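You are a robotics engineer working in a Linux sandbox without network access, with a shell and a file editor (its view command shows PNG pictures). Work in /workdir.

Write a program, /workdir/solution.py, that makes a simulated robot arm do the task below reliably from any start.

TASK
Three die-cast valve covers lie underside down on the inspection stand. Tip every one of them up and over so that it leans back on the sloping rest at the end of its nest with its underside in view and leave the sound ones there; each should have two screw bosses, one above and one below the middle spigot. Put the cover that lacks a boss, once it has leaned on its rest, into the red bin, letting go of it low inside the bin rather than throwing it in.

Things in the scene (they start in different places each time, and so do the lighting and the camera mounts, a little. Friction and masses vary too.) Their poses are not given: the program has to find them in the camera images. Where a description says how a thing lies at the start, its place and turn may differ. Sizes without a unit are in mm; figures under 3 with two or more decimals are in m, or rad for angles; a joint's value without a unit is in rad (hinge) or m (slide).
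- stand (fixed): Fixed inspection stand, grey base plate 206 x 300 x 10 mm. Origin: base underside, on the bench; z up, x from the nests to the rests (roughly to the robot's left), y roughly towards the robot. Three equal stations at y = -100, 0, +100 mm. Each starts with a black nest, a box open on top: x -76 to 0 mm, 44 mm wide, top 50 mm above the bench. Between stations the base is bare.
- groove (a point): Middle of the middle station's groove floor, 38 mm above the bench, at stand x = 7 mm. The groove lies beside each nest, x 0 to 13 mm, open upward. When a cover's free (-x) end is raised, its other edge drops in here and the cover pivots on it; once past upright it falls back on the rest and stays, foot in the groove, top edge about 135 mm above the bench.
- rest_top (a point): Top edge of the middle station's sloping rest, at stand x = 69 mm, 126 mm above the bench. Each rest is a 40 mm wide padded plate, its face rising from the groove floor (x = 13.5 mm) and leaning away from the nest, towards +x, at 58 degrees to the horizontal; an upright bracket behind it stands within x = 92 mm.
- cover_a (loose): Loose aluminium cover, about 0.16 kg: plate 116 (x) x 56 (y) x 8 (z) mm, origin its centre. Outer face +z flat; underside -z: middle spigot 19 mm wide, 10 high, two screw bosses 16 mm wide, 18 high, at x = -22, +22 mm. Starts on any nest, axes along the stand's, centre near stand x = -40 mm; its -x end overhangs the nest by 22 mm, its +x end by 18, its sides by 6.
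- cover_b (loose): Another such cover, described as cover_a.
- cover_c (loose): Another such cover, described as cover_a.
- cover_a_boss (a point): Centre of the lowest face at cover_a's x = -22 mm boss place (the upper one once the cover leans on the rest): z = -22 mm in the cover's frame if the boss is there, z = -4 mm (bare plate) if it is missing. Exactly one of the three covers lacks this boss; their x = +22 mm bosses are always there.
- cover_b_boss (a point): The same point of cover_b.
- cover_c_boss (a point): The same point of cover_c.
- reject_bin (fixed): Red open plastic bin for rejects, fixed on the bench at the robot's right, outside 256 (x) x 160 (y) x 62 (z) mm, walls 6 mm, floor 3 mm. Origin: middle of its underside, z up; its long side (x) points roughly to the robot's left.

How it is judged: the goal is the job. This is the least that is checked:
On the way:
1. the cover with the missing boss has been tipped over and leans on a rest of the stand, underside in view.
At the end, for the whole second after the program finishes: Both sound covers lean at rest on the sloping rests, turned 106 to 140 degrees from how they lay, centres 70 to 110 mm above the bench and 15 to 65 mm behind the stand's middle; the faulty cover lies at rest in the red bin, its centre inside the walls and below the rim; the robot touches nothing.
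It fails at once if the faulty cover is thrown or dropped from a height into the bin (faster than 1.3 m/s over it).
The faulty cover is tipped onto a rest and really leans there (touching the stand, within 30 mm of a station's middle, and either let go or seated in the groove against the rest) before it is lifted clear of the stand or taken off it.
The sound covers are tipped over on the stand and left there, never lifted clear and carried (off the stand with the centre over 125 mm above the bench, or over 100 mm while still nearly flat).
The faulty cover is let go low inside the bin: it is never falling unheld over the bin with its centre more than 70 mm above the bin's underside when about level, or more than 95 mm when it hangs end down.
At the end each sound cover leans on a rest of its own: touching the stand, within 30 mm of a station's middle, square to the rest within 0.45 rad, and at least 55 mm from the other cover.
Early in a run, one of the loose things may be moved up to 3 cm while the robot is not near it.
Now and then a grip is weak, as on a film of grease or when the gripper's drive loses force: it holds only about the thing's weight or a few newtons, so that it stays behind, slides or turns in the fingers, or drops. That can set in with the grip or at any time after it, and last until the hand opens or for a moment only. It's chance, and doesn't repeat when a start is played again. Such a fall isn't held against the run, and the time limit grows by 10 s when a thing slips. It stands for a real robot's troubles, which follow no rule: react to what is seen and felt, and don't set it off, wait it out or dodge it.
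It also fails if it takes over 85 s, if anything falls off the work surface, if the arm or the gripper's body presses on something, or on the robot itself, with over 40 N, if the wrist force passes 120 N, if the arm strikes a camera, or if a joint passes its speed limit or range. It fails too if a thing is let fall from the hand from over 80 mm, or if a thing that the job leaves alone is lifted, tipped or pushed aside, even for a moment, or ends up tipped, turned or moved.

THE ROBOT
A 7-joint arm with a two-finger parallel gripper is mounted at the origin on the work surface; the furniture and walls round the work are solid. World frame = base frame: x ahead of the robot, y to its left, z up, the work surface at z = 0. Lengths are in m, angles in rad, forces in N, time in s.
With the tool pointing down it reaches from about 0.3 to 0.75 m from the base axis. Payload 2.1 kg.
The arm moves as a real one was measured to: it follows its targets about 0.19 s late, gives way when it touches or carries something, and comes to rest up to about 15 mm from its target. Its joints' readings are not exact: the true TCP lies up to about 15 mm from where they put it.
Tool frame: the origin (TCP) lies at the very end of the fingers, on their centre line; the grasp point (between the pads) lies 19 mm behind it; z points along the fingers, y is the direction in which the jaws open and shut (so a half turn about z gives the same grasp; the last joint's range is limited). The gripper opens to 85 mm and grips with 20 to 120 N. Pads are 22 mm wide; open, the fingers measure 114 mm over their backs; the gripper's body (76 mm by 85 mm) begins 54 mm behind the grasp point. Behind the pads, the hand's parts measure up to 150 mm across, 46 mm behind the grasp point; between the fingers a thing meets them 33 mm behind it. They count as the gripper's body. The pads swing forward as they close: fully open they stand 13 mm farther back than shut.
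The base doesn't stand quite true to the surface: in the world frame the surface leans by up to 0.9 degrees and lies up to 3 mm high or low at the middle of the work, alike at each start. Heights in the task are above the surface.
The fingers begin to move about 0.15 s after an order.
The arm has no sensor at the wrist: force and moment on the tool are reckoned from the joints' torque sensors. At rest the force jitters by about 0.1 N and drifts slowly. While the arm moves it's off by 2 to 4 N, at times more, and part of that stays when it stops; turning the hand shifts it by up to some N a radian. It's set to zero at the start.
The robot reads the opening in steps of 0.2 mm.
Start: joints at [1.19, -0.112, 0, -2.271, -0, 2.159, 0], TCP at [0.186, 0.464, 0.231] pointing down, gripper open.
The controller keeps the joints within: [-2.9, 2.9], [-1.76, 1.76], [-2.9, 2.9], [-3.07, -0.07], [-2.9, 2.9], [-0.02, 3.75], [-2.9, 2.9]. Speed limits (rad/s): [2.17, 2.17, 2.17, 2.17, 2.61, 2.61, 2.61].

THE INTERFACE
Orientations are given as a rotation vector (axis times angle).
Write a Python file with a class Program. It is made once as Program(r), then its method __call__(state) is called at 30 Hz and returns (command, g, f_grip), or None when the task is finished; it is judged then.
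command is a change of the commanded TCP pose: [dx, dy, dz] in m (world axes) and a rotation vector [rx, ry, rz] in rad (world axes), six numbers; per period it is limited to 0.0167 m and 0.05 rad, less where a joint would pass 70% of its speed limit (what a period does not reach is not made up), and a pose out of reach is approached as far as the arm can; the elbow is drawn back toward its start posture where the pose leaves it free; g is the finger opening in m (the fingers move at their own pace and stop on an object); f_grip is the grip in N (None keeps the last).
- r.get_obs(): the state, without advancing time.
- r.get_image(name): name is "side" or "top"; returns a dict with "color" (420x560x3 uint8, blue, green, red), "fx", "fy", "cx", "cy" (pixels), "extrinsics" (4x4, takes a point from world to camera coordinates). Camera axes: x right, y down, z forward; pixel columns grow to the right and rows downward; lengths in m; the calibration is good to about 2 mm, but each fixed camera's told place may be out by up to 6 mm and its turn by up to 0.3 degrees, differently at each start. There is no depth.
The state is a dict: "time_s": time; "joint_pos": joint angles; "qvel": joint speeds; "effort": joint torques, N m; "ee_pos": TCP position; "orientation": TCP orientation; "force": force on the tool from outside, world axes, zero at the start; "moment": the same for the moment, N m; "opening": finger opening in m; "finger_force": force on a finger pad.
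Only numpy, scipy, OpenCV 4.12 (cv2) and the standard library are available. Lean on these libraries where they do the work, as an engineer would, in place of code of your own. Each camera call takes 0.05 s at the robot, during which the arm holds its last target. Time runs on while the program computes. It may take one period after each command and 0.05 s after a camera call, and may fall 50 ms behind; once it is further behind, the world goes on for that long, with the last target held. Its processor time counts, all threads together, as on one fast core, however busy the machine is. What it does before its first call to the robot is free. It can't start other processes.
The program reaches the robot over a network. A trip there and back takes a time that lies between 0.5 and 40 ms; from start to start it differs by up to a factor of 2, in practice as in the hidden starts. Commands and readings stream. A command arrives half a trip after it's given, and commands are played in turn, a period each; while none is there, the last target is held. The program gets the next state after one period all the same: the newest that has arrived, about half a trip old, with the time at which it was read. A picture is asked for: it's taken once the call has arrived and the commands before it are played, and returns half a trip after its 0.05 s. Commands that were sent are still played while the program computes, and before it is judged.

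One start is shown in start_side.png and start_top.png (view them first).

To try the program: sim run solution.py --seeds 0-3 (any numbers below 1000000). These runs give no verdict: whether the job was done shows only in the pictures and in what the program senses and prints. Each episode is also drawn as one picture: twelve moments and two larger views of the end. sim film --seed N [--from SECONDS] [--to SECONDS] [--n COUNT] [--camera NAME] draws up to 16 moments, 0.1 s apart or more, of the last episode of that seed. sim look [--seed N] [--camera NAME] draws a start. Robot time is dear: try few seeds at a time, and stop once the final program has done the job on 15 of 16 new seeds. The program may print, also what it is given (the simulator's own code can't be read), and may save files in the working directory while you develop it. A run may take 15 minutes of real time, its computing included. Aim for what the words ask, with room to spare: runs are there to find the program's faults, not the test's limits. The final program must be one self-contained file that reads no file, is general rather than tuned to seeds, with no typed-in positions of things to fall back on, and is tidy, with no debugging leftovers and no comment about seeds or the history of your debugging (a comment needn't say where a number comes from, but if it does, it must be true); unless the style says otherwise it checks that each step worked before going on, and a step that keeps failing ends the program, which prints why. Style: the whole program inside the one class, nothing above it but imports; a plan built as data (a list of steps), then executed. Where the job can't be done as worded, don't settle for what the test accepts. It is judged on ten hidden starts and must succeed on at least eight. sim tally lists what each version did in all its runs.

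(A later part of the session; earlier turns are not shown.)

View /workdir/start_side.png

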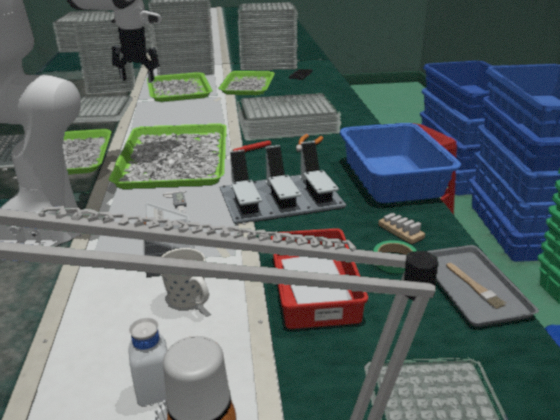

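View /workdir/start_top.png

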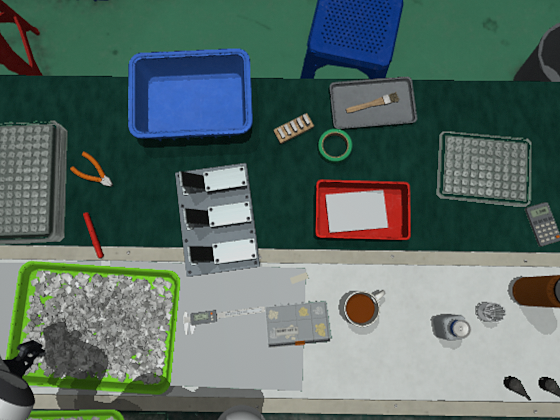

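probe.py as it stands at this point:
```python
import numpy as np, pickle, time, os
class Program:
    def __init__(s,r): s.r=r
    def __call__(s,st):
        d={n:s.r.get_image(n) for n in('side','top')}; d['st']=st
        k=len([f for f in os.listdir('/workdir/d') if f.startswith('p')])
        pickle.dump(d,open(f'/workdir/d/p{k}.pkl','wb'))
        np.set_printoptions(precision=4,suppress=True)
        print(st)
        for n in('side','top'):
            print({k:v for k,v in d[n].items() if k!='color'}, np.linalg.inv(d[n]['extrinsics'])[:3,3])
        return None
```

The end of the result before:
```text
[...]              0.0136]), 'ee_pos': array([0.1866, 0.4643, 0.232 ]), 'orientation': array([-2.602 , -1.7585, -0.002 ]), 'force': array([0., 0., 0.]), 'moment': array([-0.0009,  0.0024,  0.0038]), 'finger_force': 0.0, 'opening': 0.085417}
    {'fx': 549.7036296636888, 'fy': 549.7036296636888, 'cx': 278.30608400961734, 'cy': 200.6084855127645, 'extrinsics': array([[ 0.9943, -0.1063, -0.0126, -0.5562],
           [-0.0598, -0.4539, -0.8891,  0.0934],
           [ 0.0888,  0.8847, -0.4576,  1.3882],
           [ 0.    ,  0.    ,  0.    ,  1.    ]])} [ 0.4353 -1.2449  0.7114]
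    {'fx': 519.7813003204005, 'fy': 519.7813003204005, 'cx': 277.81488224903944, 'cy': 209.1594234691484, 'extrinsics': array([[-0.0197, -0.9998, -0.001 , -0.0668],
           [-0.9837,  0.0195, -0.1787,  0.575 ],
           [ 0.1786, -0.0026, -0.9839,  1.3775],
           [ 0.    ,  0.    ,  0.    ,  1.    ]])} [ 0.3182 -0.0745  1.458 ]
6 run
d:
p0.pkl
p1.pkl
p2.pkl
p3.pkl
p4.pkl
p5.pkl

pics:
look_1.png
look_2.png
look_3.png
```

```bash
cd /workdir; python3 -c "
import cv2,pickle
ims=[pickle.load(open(f'd/p{k}.pkl','rb'))['top']['color'][100:340,110:470] for k in range(6)]
cv2.imwrite('z.png',cv2.resize(cv2.vconcat([cv2.hconcat(ims[:3]),cv2.hconcat(ims[3:])]),None,fx=1.7,fy=1.7,interpolation=cv2.INTER_CUBIC))"
```

View /workdir/z.png

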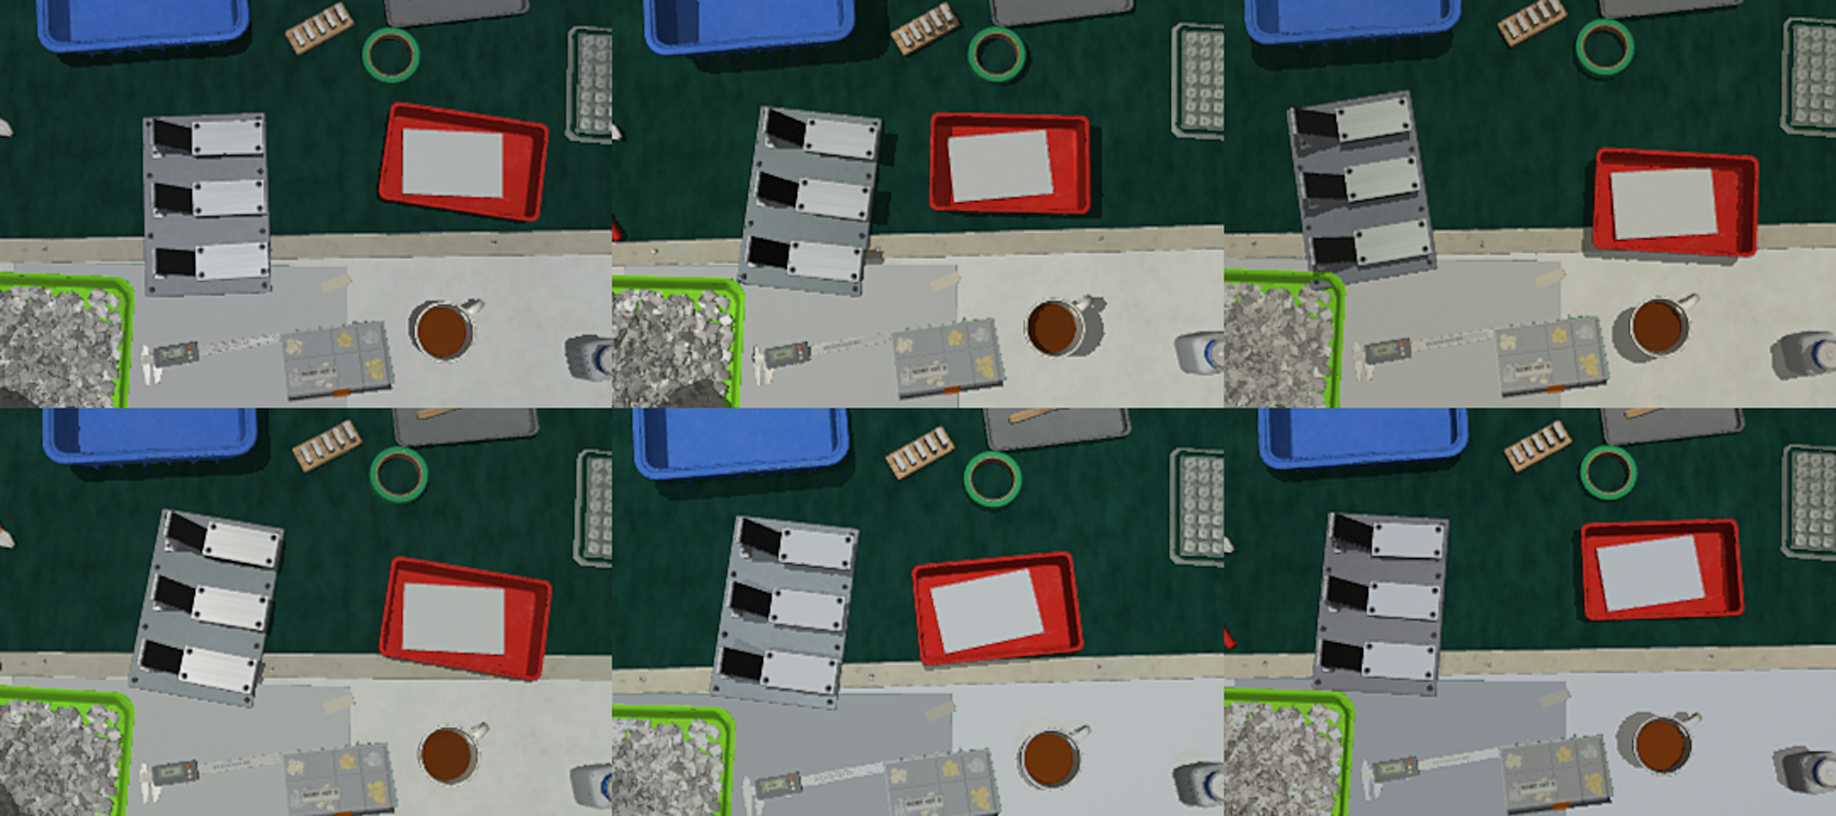

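```bash
cd /workdir; cat > v0.py <<'E'
import cv2,pickle,numpy as np,time
from scipy.optimize import least_squares, minimize
from scipy.ndimage import map_coordinates
def proj(im,P):
    E=im['extrinsics'];q=np.asarray(P)@E[:3,:3].T+E[:3,3]
    return np.stack([im['fx']*q[...,0]/q[...,2]+im['cx'],im['fy']*q[...,1]/q[...,2]+im['cy']],-1)
def rect(im,o,ex,ey,us,vs,src=None):
    P=o+us[None,:,None]*ex+vs[:,None,None]*ey
    uv=proj(im,P).astype(np.float32)
    return cv2.remap(im['color'] if src is None else src,uv,None,cv2.INTER_CUBIC)
def find(im):
    g=im['color'].min(2).astype(np.float32)
    res=.003;us=np.arange(-.36,.36,res)
    X,Y=np.meshgrid(np.arange(-.108,.075,res),np.arange(-.141,.142,res))
    yy=np.abs((Y+.05)%.1-.05)
    T=np.full(X.shape,.4,np.float32);T[(yy<.02)&(X>.018)]=0;T[(yy<.028)&(abs(X+.04)<.058)]=1
    best=(-1,)
    for a in np.radians(np.arange(66,115,3)):
        ex=np.array([np.cos(a),np.sin(a),0]);ey=np.array([-ex[1],ex[0],0]);o=np.array([.5,.05,.058])
        m=cv2.matchTemplate(rect(im,o,ex,ey,us,us,g),T,cv2.TM_CCOEFF_NORMED)
        _,s,_,(i,j)=cv2.minMaxLoc(m)
        if s>best[0]:best=(s,a,o+ex*(us[i]-X[0,0])+ey*(us[j]-Y[0,0]))
    return best
if __name__=='__main__':
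  out=[]
  for k in range(6):
    im=pickle.load(open(f'd/p{k}.pkl','rb'))['top']
    t=time.time();s,a,o=find(im);print(s,np.degrees(a),o,time.time()-t)
    ex=np.array([np.cos(a),np.sin(a),0]);ey=np.array([-ex[1],ex[0],0])
    out.append(rect(im,o,ex,ey,np.arange(-.13,.13,.0005),np.arange(.18,-.18,-.0005)))
  cv2.imwrite('z.png',cv2.vconcat([cv2.hconcat(out[:3]),cv2.hconcat(out[3:])]))
E
python3 v0.py
```

View /workdir/z.png

```text
0.8007110953330994 93.0 [0.54162842 0.05818989 0.058     ] 0.1154179573059082
0.8354992270469666 81.0 [0.55506514 0.07165249 0.058     ] 0.07396483421325684
0.8294611573219299 99.0 [0.55515725 0.16200749 0.058     ] 0.0767977237701416
0.8354856967926025 81.0 [0.56941116 0.06634291 0.058     ] 0.07652807235717773
0.7963566780090332 81.0 [0.57161043 0.09940593 0.058     ] 0.07503151893615723
0.8180360794067383 87.0 [0.57046278 0.1334266  0.058     ] 0.07525444030761719
```

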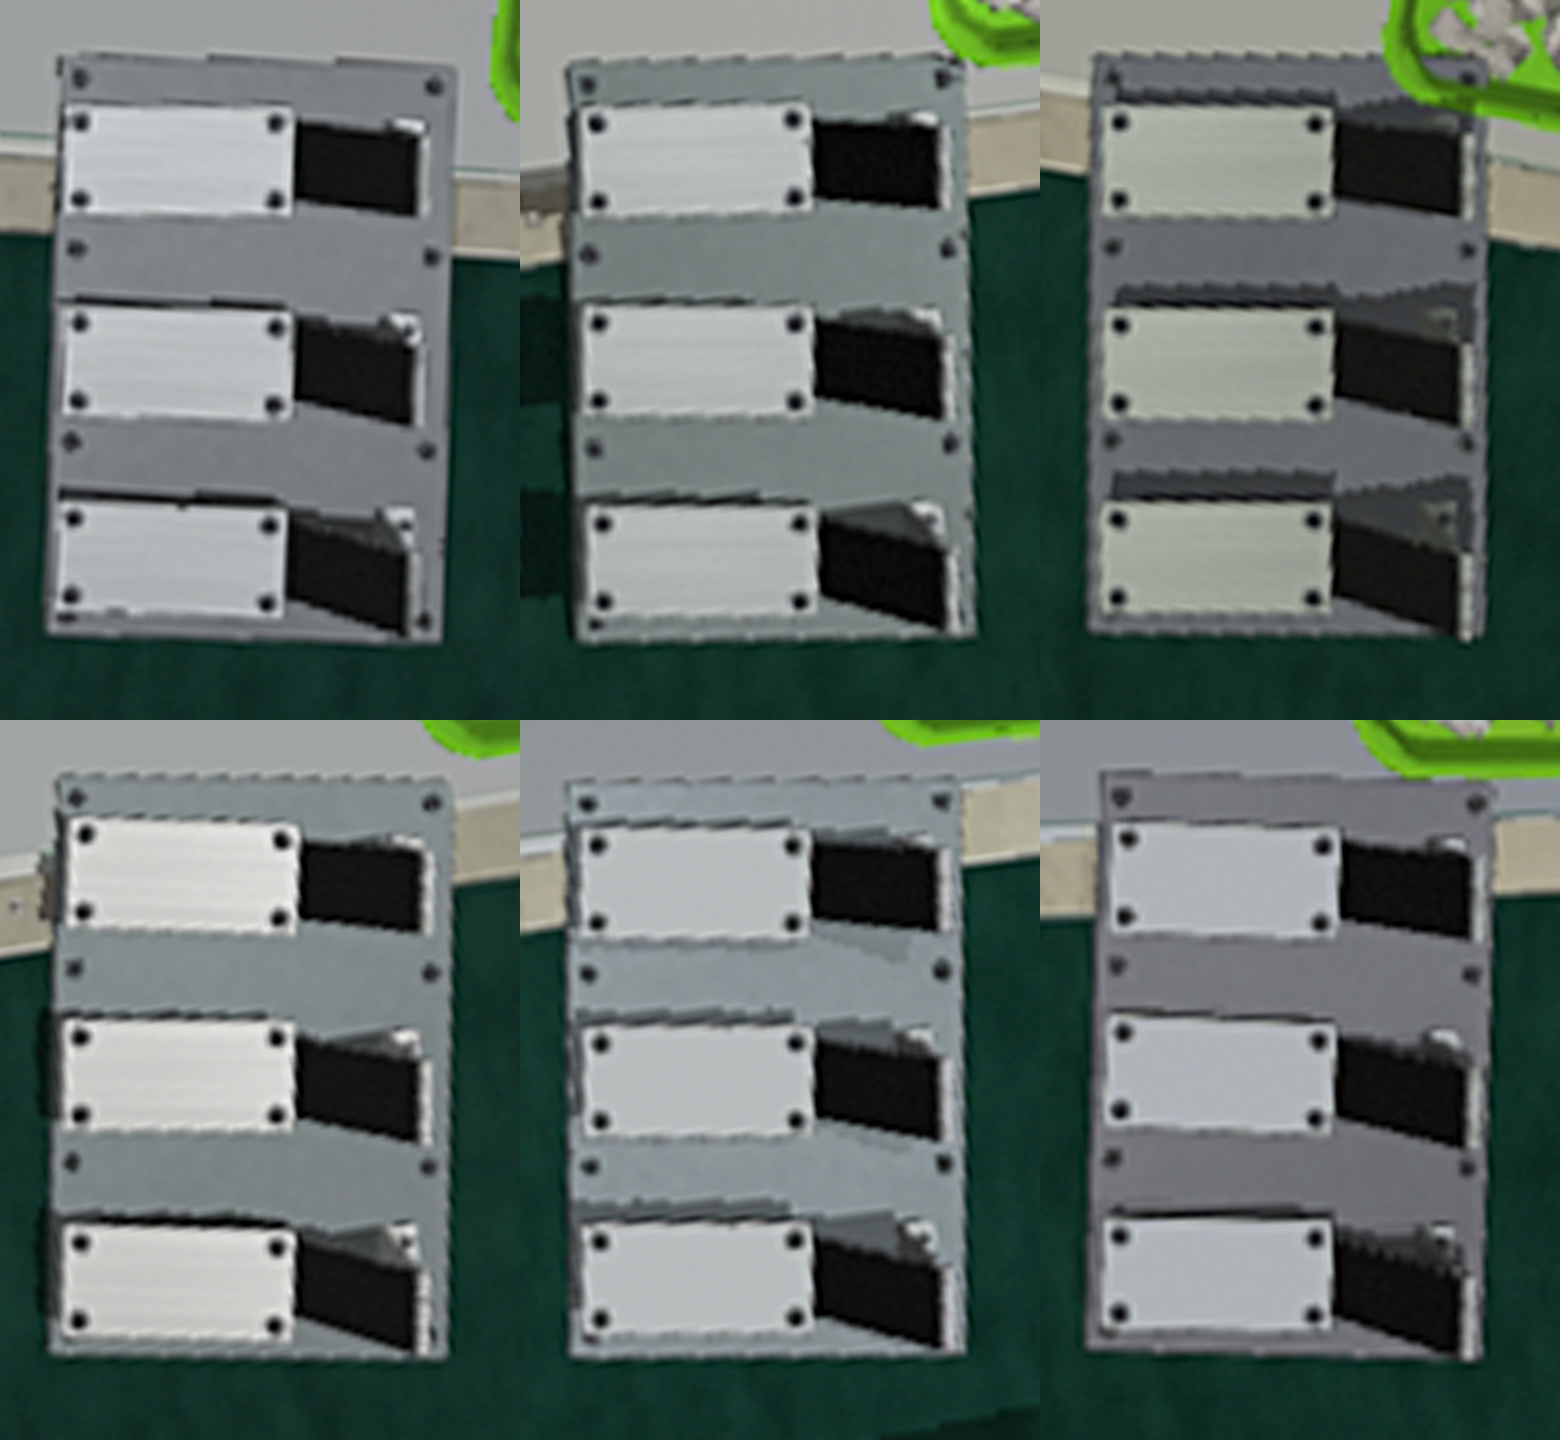

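```bash
cd /workdir; cat > kin.py <<'E'
import numpy as np
from scipy.spatial.transform import Rotation as R
np.set_printoptions(precision=3,suppress=True,linewidth=150)
a=[0,0,0,.0825,-.0825,0,.088];d=[.333,0,.316,0,.384,0,0];al=np.array([0,-1,1,1,-1,1,1])*np.pi/2
def fk(q,L=.107,off=0):
    T=np.eye(4);Z=[];O=[]
    for i in range(7):
        A=np.eye(4);A[:3,:3]=R.from_euler('XZ',[al[i],q[i]]).as_matrix();A[:3,3]=[a[i],-np.sin(al[i])*d[i],np.cos(al[i])*d[i]]
        T=T@A;Z.append(T[:3,2]);O.append(T[:3,3])
    p=T[:3,3]+L*T[:3,2]
    return p,T[:3,:3],np.array([np.r_[np.cross(z,p-o),z] for z,o in zip(Z,O)]).T,np.array(O)
q0=np.array([1.19,-.1123,-.0014,-2.2701,0,2.1594,0])
p,Rm,_,_=fk(q0);L=.107+p[2]-.232
def ik(P,Rt,q=q0):
    q=q.copy()
    for i in range(600):
        p,Rm,J,O=fk(q,L);e=np.r_[P-p,R.from_matrix(Rt@Rm.T).as_rotvec()];e*=min(1,.03/(1e-9+np.linalg.norm(e)))
        Ji=J.T@np.linalg.inv(J@J.T+1e-4*np.eye(6));q+=Ji@e+.02*(np.eye(7)-Ji@J)@(q0-q)
    return q,np.linalg.norm(P-p),O,np.linalg.svd(J)[1][-1]
if __name__=='__main__':
  print(p,R.from_matrix(Rm).as_rotvec(),L)
  for tilt in(45,58):
   for yaw in(78,102):
    for P in([.43,0,.03],[.68,-.03,.03],[.70,.05,.03]):
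      Rt=R.from_euler('ZYX',[yaw,-tilt,180],degrees=True).as_matrix()
      q,e,O,s=ik(np.array(P),Rt);print(tilt,yaw,P,q,round(e,4),O[5],round(s,3))
E
python3 kin.py
```

```text
[0.187 0.464 0.405] [-2.602 -1.759 -0.002] 0.28039990494463574
45 78 [0.43, 0, 0.03] [ 1.313 -1.153 -1.972 -2.54  -0.667  2.55  -1.442] 0.0 [ 0.302 -0.184  0.22 ] 0.194
45 78 [0.68, -0.03, 0.03] [-0.349  0.801  0.078 -1.601  0.881  2.105 -2.238] 0.0 [ 0.579 -0.172  0.267] 0.155
45 78 [0.7, 0.05, 0.03] [-0.258  0.806  0.129 -1.608  0.913  2.204 -2.171] 0.0 [ 0.595 -0.094  0.263] 0.155
45 102 [0.43, 0, 0.03] [ 1.468 -1.271 -1.91  -2.28  -0.657  2.117 -1.681] 0.0 [ 0.384 -0.205  0.235] 0.21
45 102 [0.68, -0.03, 0.03] [-0.428  1.057  0.22  -1.138  0.492  1.747 -2.257] 0.0 [ 0.646 -0.2    0.268] 0.094
45 102 [0.7, 0.05, 0.03] [-0.335  1.06   0.256 -1.15   0.512  1.828 -2.179] 0.0 [ 0.663 -0.124  0.264] 0.095
58 78 [0.43, 0, 0.03] [ 1.237 -1.35  -2.022 -2.466 -0.563  2.439 -1.631] 0.0 [ 0.295 -0.212  0.183] 0.22
58 78 [0.68, -0.03, 0.03] [ 1.86  -1.689 -1.812 -1.547 -0.627  2.123 -1.518] 0.0 [ 0.544 -0.247  0.175] 0.145
58 78 [0.7, 0.05, 0.03] [-0.331  0.897  0.136 -1.542  1.076  2.036 -2.323] 0.0 [ 0.594 -0.138  0.23 ] 0.151
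58 102 [0.43, 0, 0.03] [ 1.453 -1.449 -1.939 -2.15  -0.57   1.969 -1.777] 0.0 [ 0.393 -0.241  0.194] 0.204
58 102 [0.68, -0.03, 0.03] [-0.507  1.311  0.339 -0.802  0.502  1.505 -2.22 ] 0.0001 [ 0.655 -0.25   0.224] 0.049
58 102 [0.7, 0.05, 0.03] [-0.414  1.273  0.354 -0.888  0.548  1.622 -2.178] 0.0 [ 0.673 -0.172  0.221] 0.061
```

```bash
cd /workdir; cat > e1.py <<'E'
import numpy as np, cv2, pickle, os
from collections import deque
from scipy.spatial.transform import Rotation as Rot
from scipy.optimize import minimize
exec(open('/workdir/v0.py').read().split("if __name__")[0])
class Program:
    def __init__(s,r):
        s.r=r; s.run=s.main(); s.log=[]; s.ims=[]; s.g=.085; s.tag=''
    def __call__(s,st):
        s.st=st; s.p=np.array(st['ee_pos']); s.R=Rot.from_rotvec(st['orientation']); s.f=np.array(st['force'])
        c=next(s.run,None)
        s.log.append(dict(st,cmd=s.cp.copy(),ref=s.rp.copy(),tag=s.tag,rerr=(s.rR*s.R.inv()).as_rotvec()))
        if c is None:
            k=len([f for f in os.listdir('/workdir/d') if f.startswith('e')])
            pickle.dump((s.log,s.ims,s.o,s.S),open(f'/workdir/d/e{k}.pkl','wb'))
        return c
    def tick(s,p,R,gain=0.):
        s.rp,s.rR=p,R; s.hist.append((p,R))
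        hp,hR=s.hist[0]
        s.bp+=gain*(hp-s.p); s.br+=gain*(hR*s.R.inv()).as_rotvec()
        p=p+s.bp; R=Rot.from_rotvec(s.br)*R
        c=np.r_[p-s.cp,(R*s.cR.inv()).as_rotvec()]; s.cp,s.cR=p,R
        return c,s.g,None
    def move(s,pts,R=None,v=.25,gain=.04):
        pts=np.vstack([s.rp,pts]); L=np.r_[0,np.cumsum(np.linalg.norm(np.diff(pts,axis=0),axis=1))]
        R0=s.rR; w=((R if R is not None else R0)*R0.inv()).as_rotvec()
        n=int(30*max(.4,1.57*L[-1]/v,1.57*np.linalg.norm(w)/1.))
        for i in range(1,n+1):
            u=.5-.5*np.cos(np.pi*i/n)
            yield s.tick(np.array([np.interp(u*L[-1],L,c) for c in pts.T]),Rot.from_rotvec(u*w)*R0,gain)
    def hold(s,T,gain=.08):
        for i in range(int(T*30)): yield s.tick(s.rp,s.rR,gain)
    def snap(s,n):
        s.ims.append((n,s.r.get_image('top'),s.r.get_image('side'),s.st))
    def probe(s,d,L,v=.02,F=5):
        f0=s.f.copy()
        for i in range(int(L/v*30)):
            yield s.tick(s.rp+d*v/30,s.rR)
            if (f0-s.f)@d>F: return s.p.copy()
    def main(s):
        s.cp=s.rp=s.p;s.cR=s.rR=s.R;s.bp=np.zeros(3);s.br=np.zeros(3);s.hist=deque([(s.p,s.R)],7)
        s.snap('start')
        _,a,o=find(s.ims[0][1]);o[2]=0
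        S=Rot.from_euler('z',a).as_matrix(); s.o,s.S=o,S
        R=Rot.from_euler('ZYX',[a,-np.radians(50),np.pi])
        W=lambda x,y,z:o+S@np.array([x,y,z])/1000
        s.g=.03
        for y in(0,-100):
            s.tag='go'; yield from s.move([W(-60,y,210),W(-50,y,95)] if y==0 else [W(-50,y,95)],R)
            s.tag='hold'; yield from s.hold(1)
            s.snap('above')
            s.tag='probe'; p=yield from s.probe(np.array([0,0,-1.]),.05)
            s.tag='held'; yield from s.hold(.4,0)
            s.snap('touch')
            dz=p[2]-.058-.0084; print('dz',dz)
            V=lambda x,y,z:W(x,y,z)+[0,0,dz]
            s.tag='back'; yield from s.move([V(-50,y,80),V(-125,y,80),V(-125,y,25)],v=.12)
            s.tag='hold'; yield from s.hold(.7)
            s.snap('low')
            s.tag='probex'; p=yield from s.probe(S[:,0],.06,.025)
            dx=(p-W(-76-7,y,0))@S[:,0]; print('dx',dx)
            s.snap('nest')
            V=lambda x,y,z:W(x-7,y,z-8.4)+[0,0,dz]+dx*S[:,0]
            s.tag='in'; yield from s.move([V(-84,y,36)])
            th=np.radians(np.linspace(8,108,30)); r=np.interp(th,np.radians([0,30,60]),[92,96,100])
            s.tag='arc'; yield from s.move([V(7-q*np.cos(t),y,39+q*np.sin(t)) for t,q in zip(th,r)],v=.1)
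            s.tag='hold'; yield from s.hold(.5)
            s.tag='back'; yield from s.move([V(-70,y,140)])
        yield from s.move([V(-200,-100,200)])
        yield from s.hold(.5)
        s.snap('end')
E
sim run e1.py --seeds 0; ls pics
```

```text
seed 0: ran (33.96 s)
  peaks (forces smoothed over 0.04 s; joint_speed as a share of its limit): {'wrist_N': 7.06, 'joint_speed': 0.67}
  printed:
    dz -0.0011231521970367381
    dx -0.002816192458389504
    dz -0.0006464476991117647
    dx -0.004393987273263899
seed 0 drawn, picture: /workdir/pics/film_7_0.png
1 run
film_7_0.png
look_1.png
look_2.png
look_3.png
```

View /workdir/pics/film_7_0.png

```bash
cd /workdir; cat > show.py <<'E'
import pickle,sys,cv2,numpy as np
from v0 import *
log,ims,o,S=pickle.load(open(sys.argv[1],'rb'))
rows=[]
for n,t,s,st in ims[1:]:
    c=[]
    for im in(t,s):
        u,v=proj(im,o+S@[-.03,-.03,.06]).astype(int)
        c.append(cv2.resize(im['color'][v-55:v+55,u-55:u+55],None,fx=3.3,fy=3.3,interpolation=cv2.INTER_CUBIC))
    rows.append(cv2.vconcat(c))
while len(rows)%5: rows.append(rows[0]*0)
cv2.imwrite('z.png',cv2.vconcat([cv2.hconcat(rows[i:i+5]) for i in range(0,len(rows),5)]))
np.set_printoptions(precision=1,suppress=True,linewidth=200)
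for l in log[:560:5]:
    print('%.2f %-6s'%(l['time_s'],l['tag']),(l['ref']-o)@S*1e3,(l['ee_pos']-l['ref'])@S*1e3,(l['cmd']-l['ref'])@S*1e3,l['force']@S,np.degrees(l['rerr']))
print(log[-100]['joint_pos'])
E
python3 show.py d/e0.pkl
```

View /workdir/z.png

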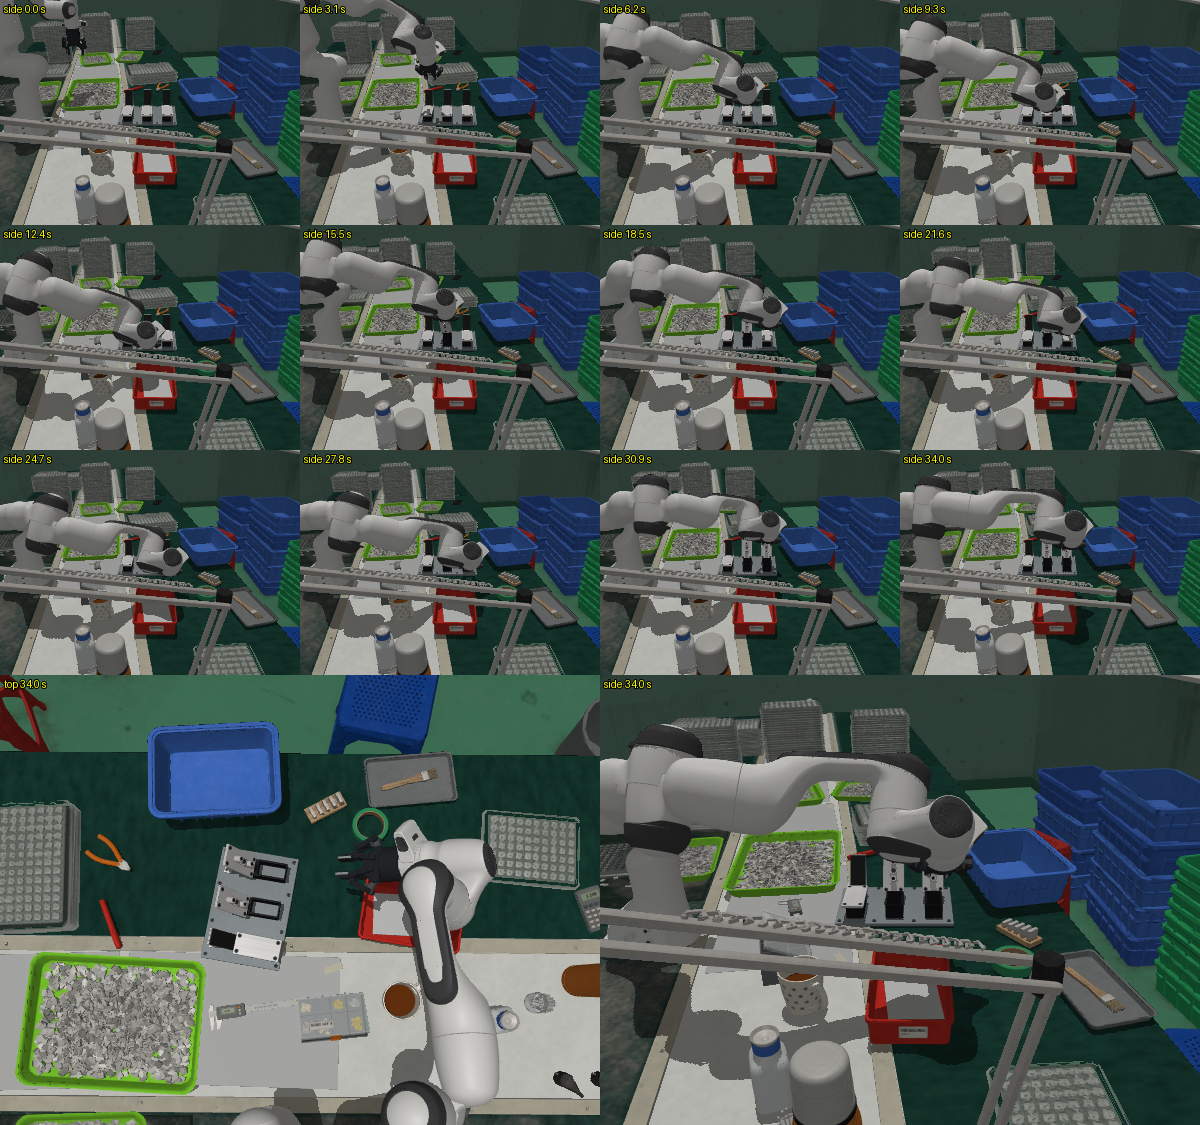

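```text
0.00 go     [333.2 440.3 232. ] [0.1 0.1 0. ] [0. 0. 0.] [0. 0. 0.] [ 0. -0.  0.]
0.28 go     [330.9 437.7 231.9] [2.4 2.6 0.1] [-0.  0. -0.] [-0.2 -0.   0. ] [ 0.2 -0.1  0.1]
0.45 go     [325.3 431.5 231.6] [7.6 7.6 0.4] [-0.1 -0.  -0. ] [-0.6  0.4 -0. ] [ 0.8 -0.2  0.3]
0.62 go     [316.6 421.8 231.1] [14.2 12.7  0. ] [-0.7 -0.3  0. ] [-0.2  0.5 -0.8] [ 1.8 -0.6  0.8]
0.78 go     [304.9 408.6 230.5] [20.4 16.  -1.2] [-1.9 -0.5  0.3] [ 1.9  1.4 -0.9] [ 2.5 -0.8  0.9]
0.95 go     [290.3 392.2 229.6] [24.9 18.4 -1.6] [-3.4 -0.4  0.8] [ 0.3  0.3 -0.2] [ 2.9 -0.9  1. ]
1.12 go     [273.  372.9 228.7] [27.7 20.8 -0.9] [-4.9 -0.1  1.2] [ 1.   0.8 -1.3] [ 3.1 -0.9  1. ]
1.28 go     [253.2 350.8 227.6] [29.3 23.3 -0. ] [-6.2  0.4  1.6] [0.4 0.7 1.3] [ 3.3 -0.9  1. ]
1.45 go     [231.4 326.3 226.3] [30.1 25.5  0.7] [-7.1  1.1  1.8] [ 1.6  0.8 -0.3] [ 3.5 -0.9  1. ]
1.62 go     [207.6 299.7 225. ] [30.  27.4  1. ] [-7.7  1.9  1.9] [ 1.1  0.5 -0.1] [ 3.8 -0.8  1. ]
1.78 go     [182.3 271.4 223.6] [29.2 29.2  1.2] [-7.7  2.8  2. ] [ 1.5  1.  -0.3] [ 4.1 -0.7  0.9]
1.95 go     [155.9 241.7 222.1] [28.5 32.   1.4] [-7.3  3.6  2.1] [ 2.3  0.3 -0.5] [ 4.2 -0.9  0.9]
2.12 go     [128.6 211.2 220.6] [28.  35.   1.7] [-6.4  4.1  2.1] [ 0.9  2.4 -1.1] [ 4.  -1.1  0.9]
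2.28 go     [101.  180.3 219. ] [27.7 38.2  2. ] [-5.4  4.1  2.1] [2.  3.1 1.1] [ 3.8 -1.2  0.8]
2.45 go     [ 73.3 149.2 217.5] [27.2 43.6  0.1] [-4.2  3.3  2.3] [1.  2.2 0.5] [ 3.4 -1.4  0.7]
2.62 go     [ 45.9 118.6 215.9] [26.4 45.9  2.3] [-3.   1.6  2.5] [0.7 0.8 1.5] [ 2.5 -0.7  1. ]
2.78 go     [ 19.3  88.8 214.4] [25.9 45.2  4.3] [-1.7 -0.2  2.1] [0.4 2.  0.8] [ 1.8 -0.   1.4]
2.95 go     [ -6.3  60.2 213. ] [26.9 46.3  3.9] [-0.7 -2.4  1.6] [0.6 0.7 3.1] [ 1.1 -0.4  1.3]
3.12 go     [-30.4  33.2 211.7] [27.7 47.   1.3] [-0.2 -5.   1.4] [-0.2 -0.   1.1] [ 0.2 -1.2  1.1]
3.28 go     [-52.6   8.2 210.4] [30.7 49.5 -4.1] [-0.5 -8.5  2.1] [-0.9  2.   2.5] [ 1.4 -1.7  1.1]
3.45 go     [-58.3   0.  190.8] [22.4 30.2 17.8] [ -2.3 -12.3   3. ] [0.1 3.6 2.7] [ 5.2 -0.6  1.1]
3.62 go     [-56.    0.  164.1] [ 5.8 10.6 44.3] [ -4.8 -15.    2. ] [-0.7  1.9  2.8] [7.2 0.2 0.4]
3.78 go     [-54.    0.  141.4] [-4.3 10.4 42.8] [ -5.1 -17.1  -1. ] [-1.3  1.9  2.5] [ 6.3 -0.8  0. ]
3.95 go     [-52.4   0.  123. ] [-5.  11.3 31.7] [ -4.5 -19.3  -3.4] [-1.2  3.1  2.8] [ 4.2 -1.5  0.1]
4.12 go     [-51.2   0.  109. ] [-0.  11.3 20.9] [ -4.4 -21.6  -4.5] [-0.7  1.5  2.7] [ 2.1 -1.7 -0.1]
4.28 go     [-50.4   0.   99.8] [ 4.4  9.1 13. ] [ -5.2 -23.6  -4.9] [-0.7  0.8  2.1] [ 0.6 -1.4 -0.3]
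4.45 go     [-50.    0.   95.4] [6.5 6.2 6.5] [ -6.5 -25.   -5.1] [-1.3  1.8  1.1] [-0.5 -1.  -0.4]
4.62 hold   [-50.   0.  95.] [7.  3.5 1. ] [ -8.8 -26.4  -5.2] [-1.8  2.7  2.8] [-1.2 -0.6 -0.5]
4.78 hold   [-50.   0.  95.] [ 6.6  0.8 -1.6] [-11.5 -27.2  -4.8] [-1.6  2.7  2.7] [-1.2 -0.  -0.7]
4.95 hold   [-50.   0.  95.] [ 4.9 -1.3 -2.7] [-13.8 -26.9  -3.9] [-1.   2.8  2.1] [-0.7  0.5 -0.8]
5.12 hold   [-50.   0.  95.] [ 2.5 -2.1 -3.8] [-15.2 -26.2  -2.6] [-1.3  3.   2.5] [-0.2  0.6 -0.8]
5.28 hold   [-50.   0.  95.] [-0.3 -2.5 -4. ] [-15.5 -25.3  -0.9] [-1.8  3.   2.7] [ 0.1  0.4 -0.5]
5.45 hold   [-50.   0.  95.] [-2.1 -3.5 -2.3] [-14.9 -24.1   0.3] [-1.8  2.8  2.7] [ 0.3  0.2 -0.2]
5.74 probe  [-50.   0.  93.] [-2.  -3.1  2.2] [-14.5 -23.5   0.6] [-2.   2.   2.3] [0.3 0.  0. ]
5.91 probe  [-50.    0.   89.7] [-1.9 -2.3  4.8] [-14.5 -23.5   0.6] [-1.9  1.9  2.4] [ 0.3 -0.  -0. ]
6.08 probe  [-50.    0.   86.3] [-1.5 -2.1  6.3] [-14.5 -23.5   0.6] [-1.5  2.   2.3] [ 0.3 -0.  -0.1]
6.24 probe  [-50.   0.  83.] [-0.7 -2.1  7.7] [-14.5 -23.5   0.6] [-1.6  1.6  1.9] [ 0.1  0.  -0.1]
6.41 probe  [-50.    0.   79.7] [ 0.  -2.2  8.9] [-14.5 -23.5   0.6] [-1.3  1.2  2.5] [ 0.   0.1 -0.1]
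6.58 probe  [-50.    0.   76.3] [ 0.1 -2.   9.5] [-14.5 -23.5   0.6] [-1.   1.6  2.8] [-0.1  0.2 -0. ]
6.74 probe  [-50.   0.  73.] [-0.2 -1.6  9.7] [-14.5 -23.5   0.6] [-0.3  2.   2.8] [-0.1  0.2 -0. ]
6.91 probe  [-50.    0.   69.7] [-0.5 -1.2 10. ] [-14.5 -23.5   0.6] [0.1 2.6 3. ] [-0.2  0.2 -0. ]
7.08 probe  [-50.    0.   66.3] [-0.9 -0.8 10.3] [-14.5 -23.5   0.6] [-0.3  2.8  2.7] [-0.2  0.2  0. ]
7.24 probe  [-50.   0.  63.] [-1.3 -0.4 10.6] [-14.5 -23.5   0.6] [0.5 2.1 2.4] [-0.3  0.2  0. ]
7.41 probe  [-50.    0.   59.7] [-1.7 -0.  10.9] [-14.5 -23.5   0.6] [-0.6  1.9  2.5] [-0.4  0.3  0.1]
7.58 probe  [-50.    0.   56.3] [-2.   0.4 11.2] [-14.5 -23.5   0.6] [-0.1  1.1  2.5] [-0.4  0.3  0.1]
7.74 held   [-50.    0.   54.3] [-1.7  0.5 10.9] [-14.5 -23.5   0.6] [-0.9  1.5  8.4] [-0.5  0.3  0.2]
7.91 held   [-50.    0.   54.3] [-1.7  0.5 10.9] [-14.5 -23.5   0.6] [-0.9  1.9  8.4] [-0.5  0.3  0.2]
8.07 held   [-50.    0.   54.3] [-1.7  0.5 10.9] [-14.5 -23.5   0.6] [-0.4  1.7  8.9] [-0.5  0.3  0.2]
8.36 back   [-50.   0.  57.] [-1.7  0.6  8.2] [-14.1 -23.6  -1.6] [-0.7  1.9  9.3] [-0.4  0.3  0.1]
8.53 back   [-50.    0.   64.7] [-1.7  0.5  0.5] [-13.8 -23.7  -3.6] [-1.   2.1  8.4] [-0.4  0.4  0.1]
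8.69 back   [-50.   0.  77.] [ -1.4   0.4 -11.4] [-13.5 -23.8  -4.8] [-0.5  1.   3.9] [-0.3  0.2  0.1]
8.86 back   [-64.1   0.   78.9] [ 14.6  -0.4 -10.9] [-13.4 -23.8  -4.2] [0.2 1.  2.1] [-0.3  0.1  0.2]
9.03 back   [-82.7  -0.   78.9] [30.  -4.1 -7.3] [-14.2 -23.3  -2.6] [-0.5  2.6  2.3] [-0.2  0.5  0.6]
9.19 back   [-102.7    0.    78.9] [33.  -6.  -6.2] [-16.1 -22.2  -1.3] [-1.3  1.7  3.6] [-0.   0.4  1.3]
9.36 back   [-122.7    0.    78.9] [29.5 -5.1 -4.4] [-17.5 -21.   -0.3] [0.7 0.1 2.9] [-0.  -0.2  1.7]
9.53 back   [-125.     0.    62.5] [ 8.9 -3.7 14.4] [-18.2 -20.2   0.3] [-1.7  0.7  1.9] [-0.  -0.3  1.6]
9.69 back   [-125.     0.    46.5] [-4.8 -2.  25.6] [-18.  -19.6  -0.1] [-3.5  1.3  3.5] [ 0.6 -0.2  1.5]
9.86 back   [-125.     0.    34.2] [-6.   3.7 24.3] [-16.8 -19.9  -1.8] [-2.1  1.6  4.4] [ 0.7 -0.6  0.7]
10.03 back   [-125.     0.    26.5] [-3.6  7.  17.4] [-15.9 -21.1  -3.5] [-2.8  3.1  3.3] [ 0.3 -0.9 -0.1]
10.19 back   [-125.     0.    23.9] [-1.3  7.2  9. ] [-15.4 -22.5  -4.7] [-1.   1.4  4. ] [-0.1 -1.  -0.6]
10.36 hold   [-125.     0.    23.9] [-0.1  5.3  3.1] [-15.2 -25.   -6.2] [-2.3  1.5  4.2] [-0.4 -0.8 -0.6]
10.53 hold   [-125.     0.    23.9] [0.2 2.4 1.2] [-15.3 -26.4  -7. ] [-1.   2.2  3.5] [-0.5 -0.4 -0.4]
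10.69 hold   [-125.     0.    23.9] [0.  0.5 0.3] [-15.3 -26.9  -7.2] [-0.9  1.7  3.8] [-0.3 -0.1 -0.2]
10.86 hold   [-125.     0.    23.9] [-0.3 -0.5 -0.2] [-15.3 -26.8  -7.2] [-0.8  2.1  4.5] [-0.1  0.1 -0.2]
11.14 probex [-121.7    0.    23.9] [-4.1 -1.  -0.6] [-15.3 -26.8  -7.2] [-1.   2.3  4. ] [ 0.   0.2 -0.2]
11.31 probex [-117.5    0.    23.9] [-7.2 -1.5 -0.7] [-15.3 -26.8  -7.2] [-1.3  2.7  3.3] [ 0.   0.3 -0.2]
11.47 probex [-113.3    0.    23.9] [-8.  -2.6 -1.1] [-15.3 -26.8  -7.2] [-1.4  2.6  2.4] [ 0.   0.4 -0.3]
11.64 probex [-109.2    0.    23.9] [-8.  -3.6 -1.5] [-15.3 -26.8  -7.2] [-1.1  2.8  3.3] [ 0.   0.6 -0.5]
11.81 probex [-105.     0.    23.9] [-8.1 -4.  -2. ] [-15.3 -26.8  -7.2] [-1.2  1.5  2.7] [ 0.1  0.8 -0.6]
11.97 probex [-100.8    0.    23.9] [-8.5 -3.9 -2.5] [-15.3 -26.8  -7.2] [-1.4  0.7  2.2] [ 0.1  0.9 -0.7]
12.14 probex [-96.7   0.   23.9] [-8.9 -3.7 -3. ] [-15.3 -26.8  -7.2] [-1.6  0.7  2.2] [ 0.1  1.  -0.8]
12.31 probex [-92.5   0.   23.9] [-9.1 -3.6 -3.5] [-15.3 -26.8  -7.2] [-0.8  1.9  2.3] [ 0.2  1.  -0.9]
12.47 probex [-88.3   0.   23.9] [-9.2 -3.6 -3.9] [-15.3 -26.8  -7.2] [-0.9  1.7  2.7] [ 0.2  1.  -0.9]
12.64 probex [-84.2   0.   23.9] [-9.3 -3.6 -4.3] [-15.3 -26.8  -7.2] [-0.5  1.4  2.7] [ 0.3  1.  -0.9]
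12.81 probex [-80.    0.   23.9] [-9.5 -3.6 -4.6] [-15.3 -26.8  -7.2] [0.3 0.8 2.6] [ 0.3  1.  -0.9]
12.97 in     [-77.    0.   23.9] [-8.9 -3.9 -5. ] [-15.1 -26.6  -7. ] [-7.9  3.8  5.3] [ 0.4  1.  -0.9]
13.26 in     [-85.2   0.   25.2] [-0.7 -3.8 -6.4] [-13.5 -25.9  -6. ] [-5.6  2.8  5.5] [ 0.4  0.9 -0.8]
13.43 in     [-93.5   0.   26.4] [ 7.2 -3.8 -7.6] [-12.2 -25.1  -4.9] [-1.4  1.4  3.3] [ 0.4  0.9 -0.8]
13.59 arc    [-93.9   0.   27.4] [ 5.8 -4.  -8.6] [-12.6 -24.3  -3.5] [-0.8  1.   3.3] [ 0.4  0.9 -0.6]
13.76 arc    [-94.2   0.   31.3] [  3.   -4.8 -11.8] [-13.4 -23.5  -2. ] [-1.   0.6  2.1] [ 0.3  0.9 -0.2]
13.93 arc    [-94.6   0.   37.9] [  2.4  -6.9 -14.8] [-13.8 -22.3  -0.5] [-0.9  1.9  2.7] [0.2 1.  0.2]
14.09 arc    [-94.6   0.   47.2] [  2.1  -9.2 -17.9] [-14.2 -20.6   0.9] [-0.3  2.6  1.9] [0.1 1.2 0.6]
14.26 arc    [-92.6  -0.   58.6] [ -0.   -9.  -20.8] [-14.6 -18.8   2.4] [-0.4  2.9  2.1] [0.1 1.3 0.6]
14.43 arc    [-88.5  -0.   71.5] [ -3.5  -7.8 -21.5] [-14.9 -17.1   3.7] [-2.   2.1  1.9] [0.  1.1 0.5]
14.59 arc    [-81.9  -0.   85.1] [ -7.4  -6.5 -20.5] [-15.1 -15.7   4.7] [-2.4  2.3  0.8] [-0.   0.9  0.4]
14.76 arc    [-72.5   0.   98.2] [-11.   -5.4 -18.5] [-15.  -14.5   5.4] [-1.8  1.8  0.2] [-0.1  0.8  0.3]
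14.93 arc    [-60.8   0.  110. ] [-14.2  -4.5 -15.6] [-15.  -13.6   5.7] [-2.1  0.9  1. ] [-0.1  0.7  0.2]
15.09 arc    [-47.    0.  119.2] [-16.8  -2.7 -11.8] [-14.9 -12.9   5.9] [-1.9  2.4  2.9] [-0.1  0.4  0. ]
15.26 arc    [-32.   -0.  125.1] [-19.2   0.4  -6.2] [-14.7 -12.7   5.8] [-2.7  2.1  2.8] [-0.2  0.1 -0.3]
15.43 arc    [-17.3   0.  128.4] [-21.3   4.8  -0.9] [-14.2 -13.3   5.3] [-2.8  1.7  2. ] [-0.4 -0.4 -0.7]
15.59 arc    [ -3.8  -0.  129.4] [-21.    6.1   2.8] [-13.3 -14.5   4.5] [-3.4  1.3  2.2] [-0.5 -0.6 -0.8]
15.76 arc    [  7.8   0.  128.9] [-17.1   5.3   4.5] [-12.6 -15.6   3.7] [-0.5 -0.1  2.1] [-0.4 -0.5 -0.7]
15.93 arc    [ 17.   -0.  127.5] [-11.3   4.7   6.1] [-12.4 -16.6   2.8] [0.5 2.6 1.8] [-0.4 -0.4 -0.7]
16.09 arc    [ 23.5  -0.  125.9] [-6.   4.1  7.8] [-12.6 -17.5   1.8] [0.4 2.4 2.7] [-0.4 -0.3 -0.6]
16.26 arc    [ 27.2  -0.  124.9] [-2.3  3.4  7.5] [-13.1 -18.2   0.5] [-0.7  2.6  3.6] [-0.4 -0.2 -0.5]
16.43 hold   [ 28.1   0.  124.6] [0.4 2.8 5. ] [-13.6 -18.9  -0.7] [-0.9  3.2  3.1] [-0.3 -0.2 -0.3]
16.59 hold   [ 28.1   0.  124.6] [1.7 2.4 2.9] [-14.3 -20.   -2.2] [-0.5  2.3  3. ] [-0.2 -0.2 -0.2]
16.76 hold   [ 28.1   0.  124.6] [1.  1.8 1.4] [-14.9 -20.8  -3. ] [0.1 2.8 2.5] [-0.2 -0.2 -0. ]
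16.93 back   [ 27.4   0.  124.6] [0.9 1.3 0.3] [-15.1 -21.3  -3.2] [-0.5  2.   2.6] [-0.1 -0.3  0.1]
17.09 back   [  5.8   0.  125.8] [22.1  1.2 -1.5] [-15.1 -21.6  -3.2] [-0.3  2.   3.3] [-0.1 -0.3  0.2]
17.26 back   [-34.3  -0.  128. ] [54.4 -1.1 -5.3] [-15.8 -21.6  -2.9] [0.4 2.2 1.6] [ 0.3 -0.3  0.9]
17.43 back   [-69.5   0.  129.9] [58.4 -4.3 -6.8] [-18.4 -21.   -2.1] [-1.   1.7  2.4] [ 0.7 -0.3  1.5]
17.59 go     [-79.6  -0.6 130.3] [22.7 -4.2 -3.7] [-20.6 -20.   -1.3] [-1.8  3.2  0. ] [ 0.5 -0.3  1.8]
17.76 go     [-73.7 -20.6 123.2] [-12.7  16.7   6.1] [-20.4 -19.2  -1. ] [-1.3  4.2  2.5] [ 0.2 -0.1  2.1]
17.93 go     [-62.6 -57.8 110. ] [-25.3  47.5  18.2] [-18.2 -19.2  -1.1] [-1.   4.1  2.8] [0.5 0.  1.9]
18.09 go     [-52.8 -90.5  98.4] [-23.4  53.4  23.4] [-15.8 -21.2  -2.4] [-1.   2.6  4.4] [1.3 0.8 0.9]
18.26 hold   [ -50. -100.   95.] [-9.2 26.6 17.1] [-14.  -24.3  -5.2] [-2.1  2.6  2.8] [ 1.5  1.1 -0.1]
18.43 hold   [ -50. -100.   95.] [4.2 3.1 5.9] [-14.2 -27.2  -8.8] [-2.   1.4  3.5] [ 1.   0.8 -0.5]
18.59 hold   [ -50. -100.   95.] [ 6.2 -4.1 -2.5] [-16.8 -26.4  -9. ] [-1.1  1.   4.4] [ 0.2  0.3 -0.5]
18.76 hold   [ -50. -100.   95.] [ 1.5 -6.3 -6.9] [-18.2 -24.1  -6.9] [-1.   2.6  2.9] [-0.3 -0.  -0.2]
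18.93 hold   [ -50. -100.   95.] [-2.3 -6.1 -8.7] [-17.8 -21.6  -3.6] [-1.6  1.1  2.6] [-0.2 -0.3  0. ]
19.09 hold   [ -50. -100.   95.] [-3.4 -6.6 -5.9] [-16.5 -19.1  -0.6] [-2.1  0.3  2.2] [-0.  -0.3  0.1]
[ 1.9 -1.2 -1.9 -1.8 -0.2  2.3 -1.5]
```

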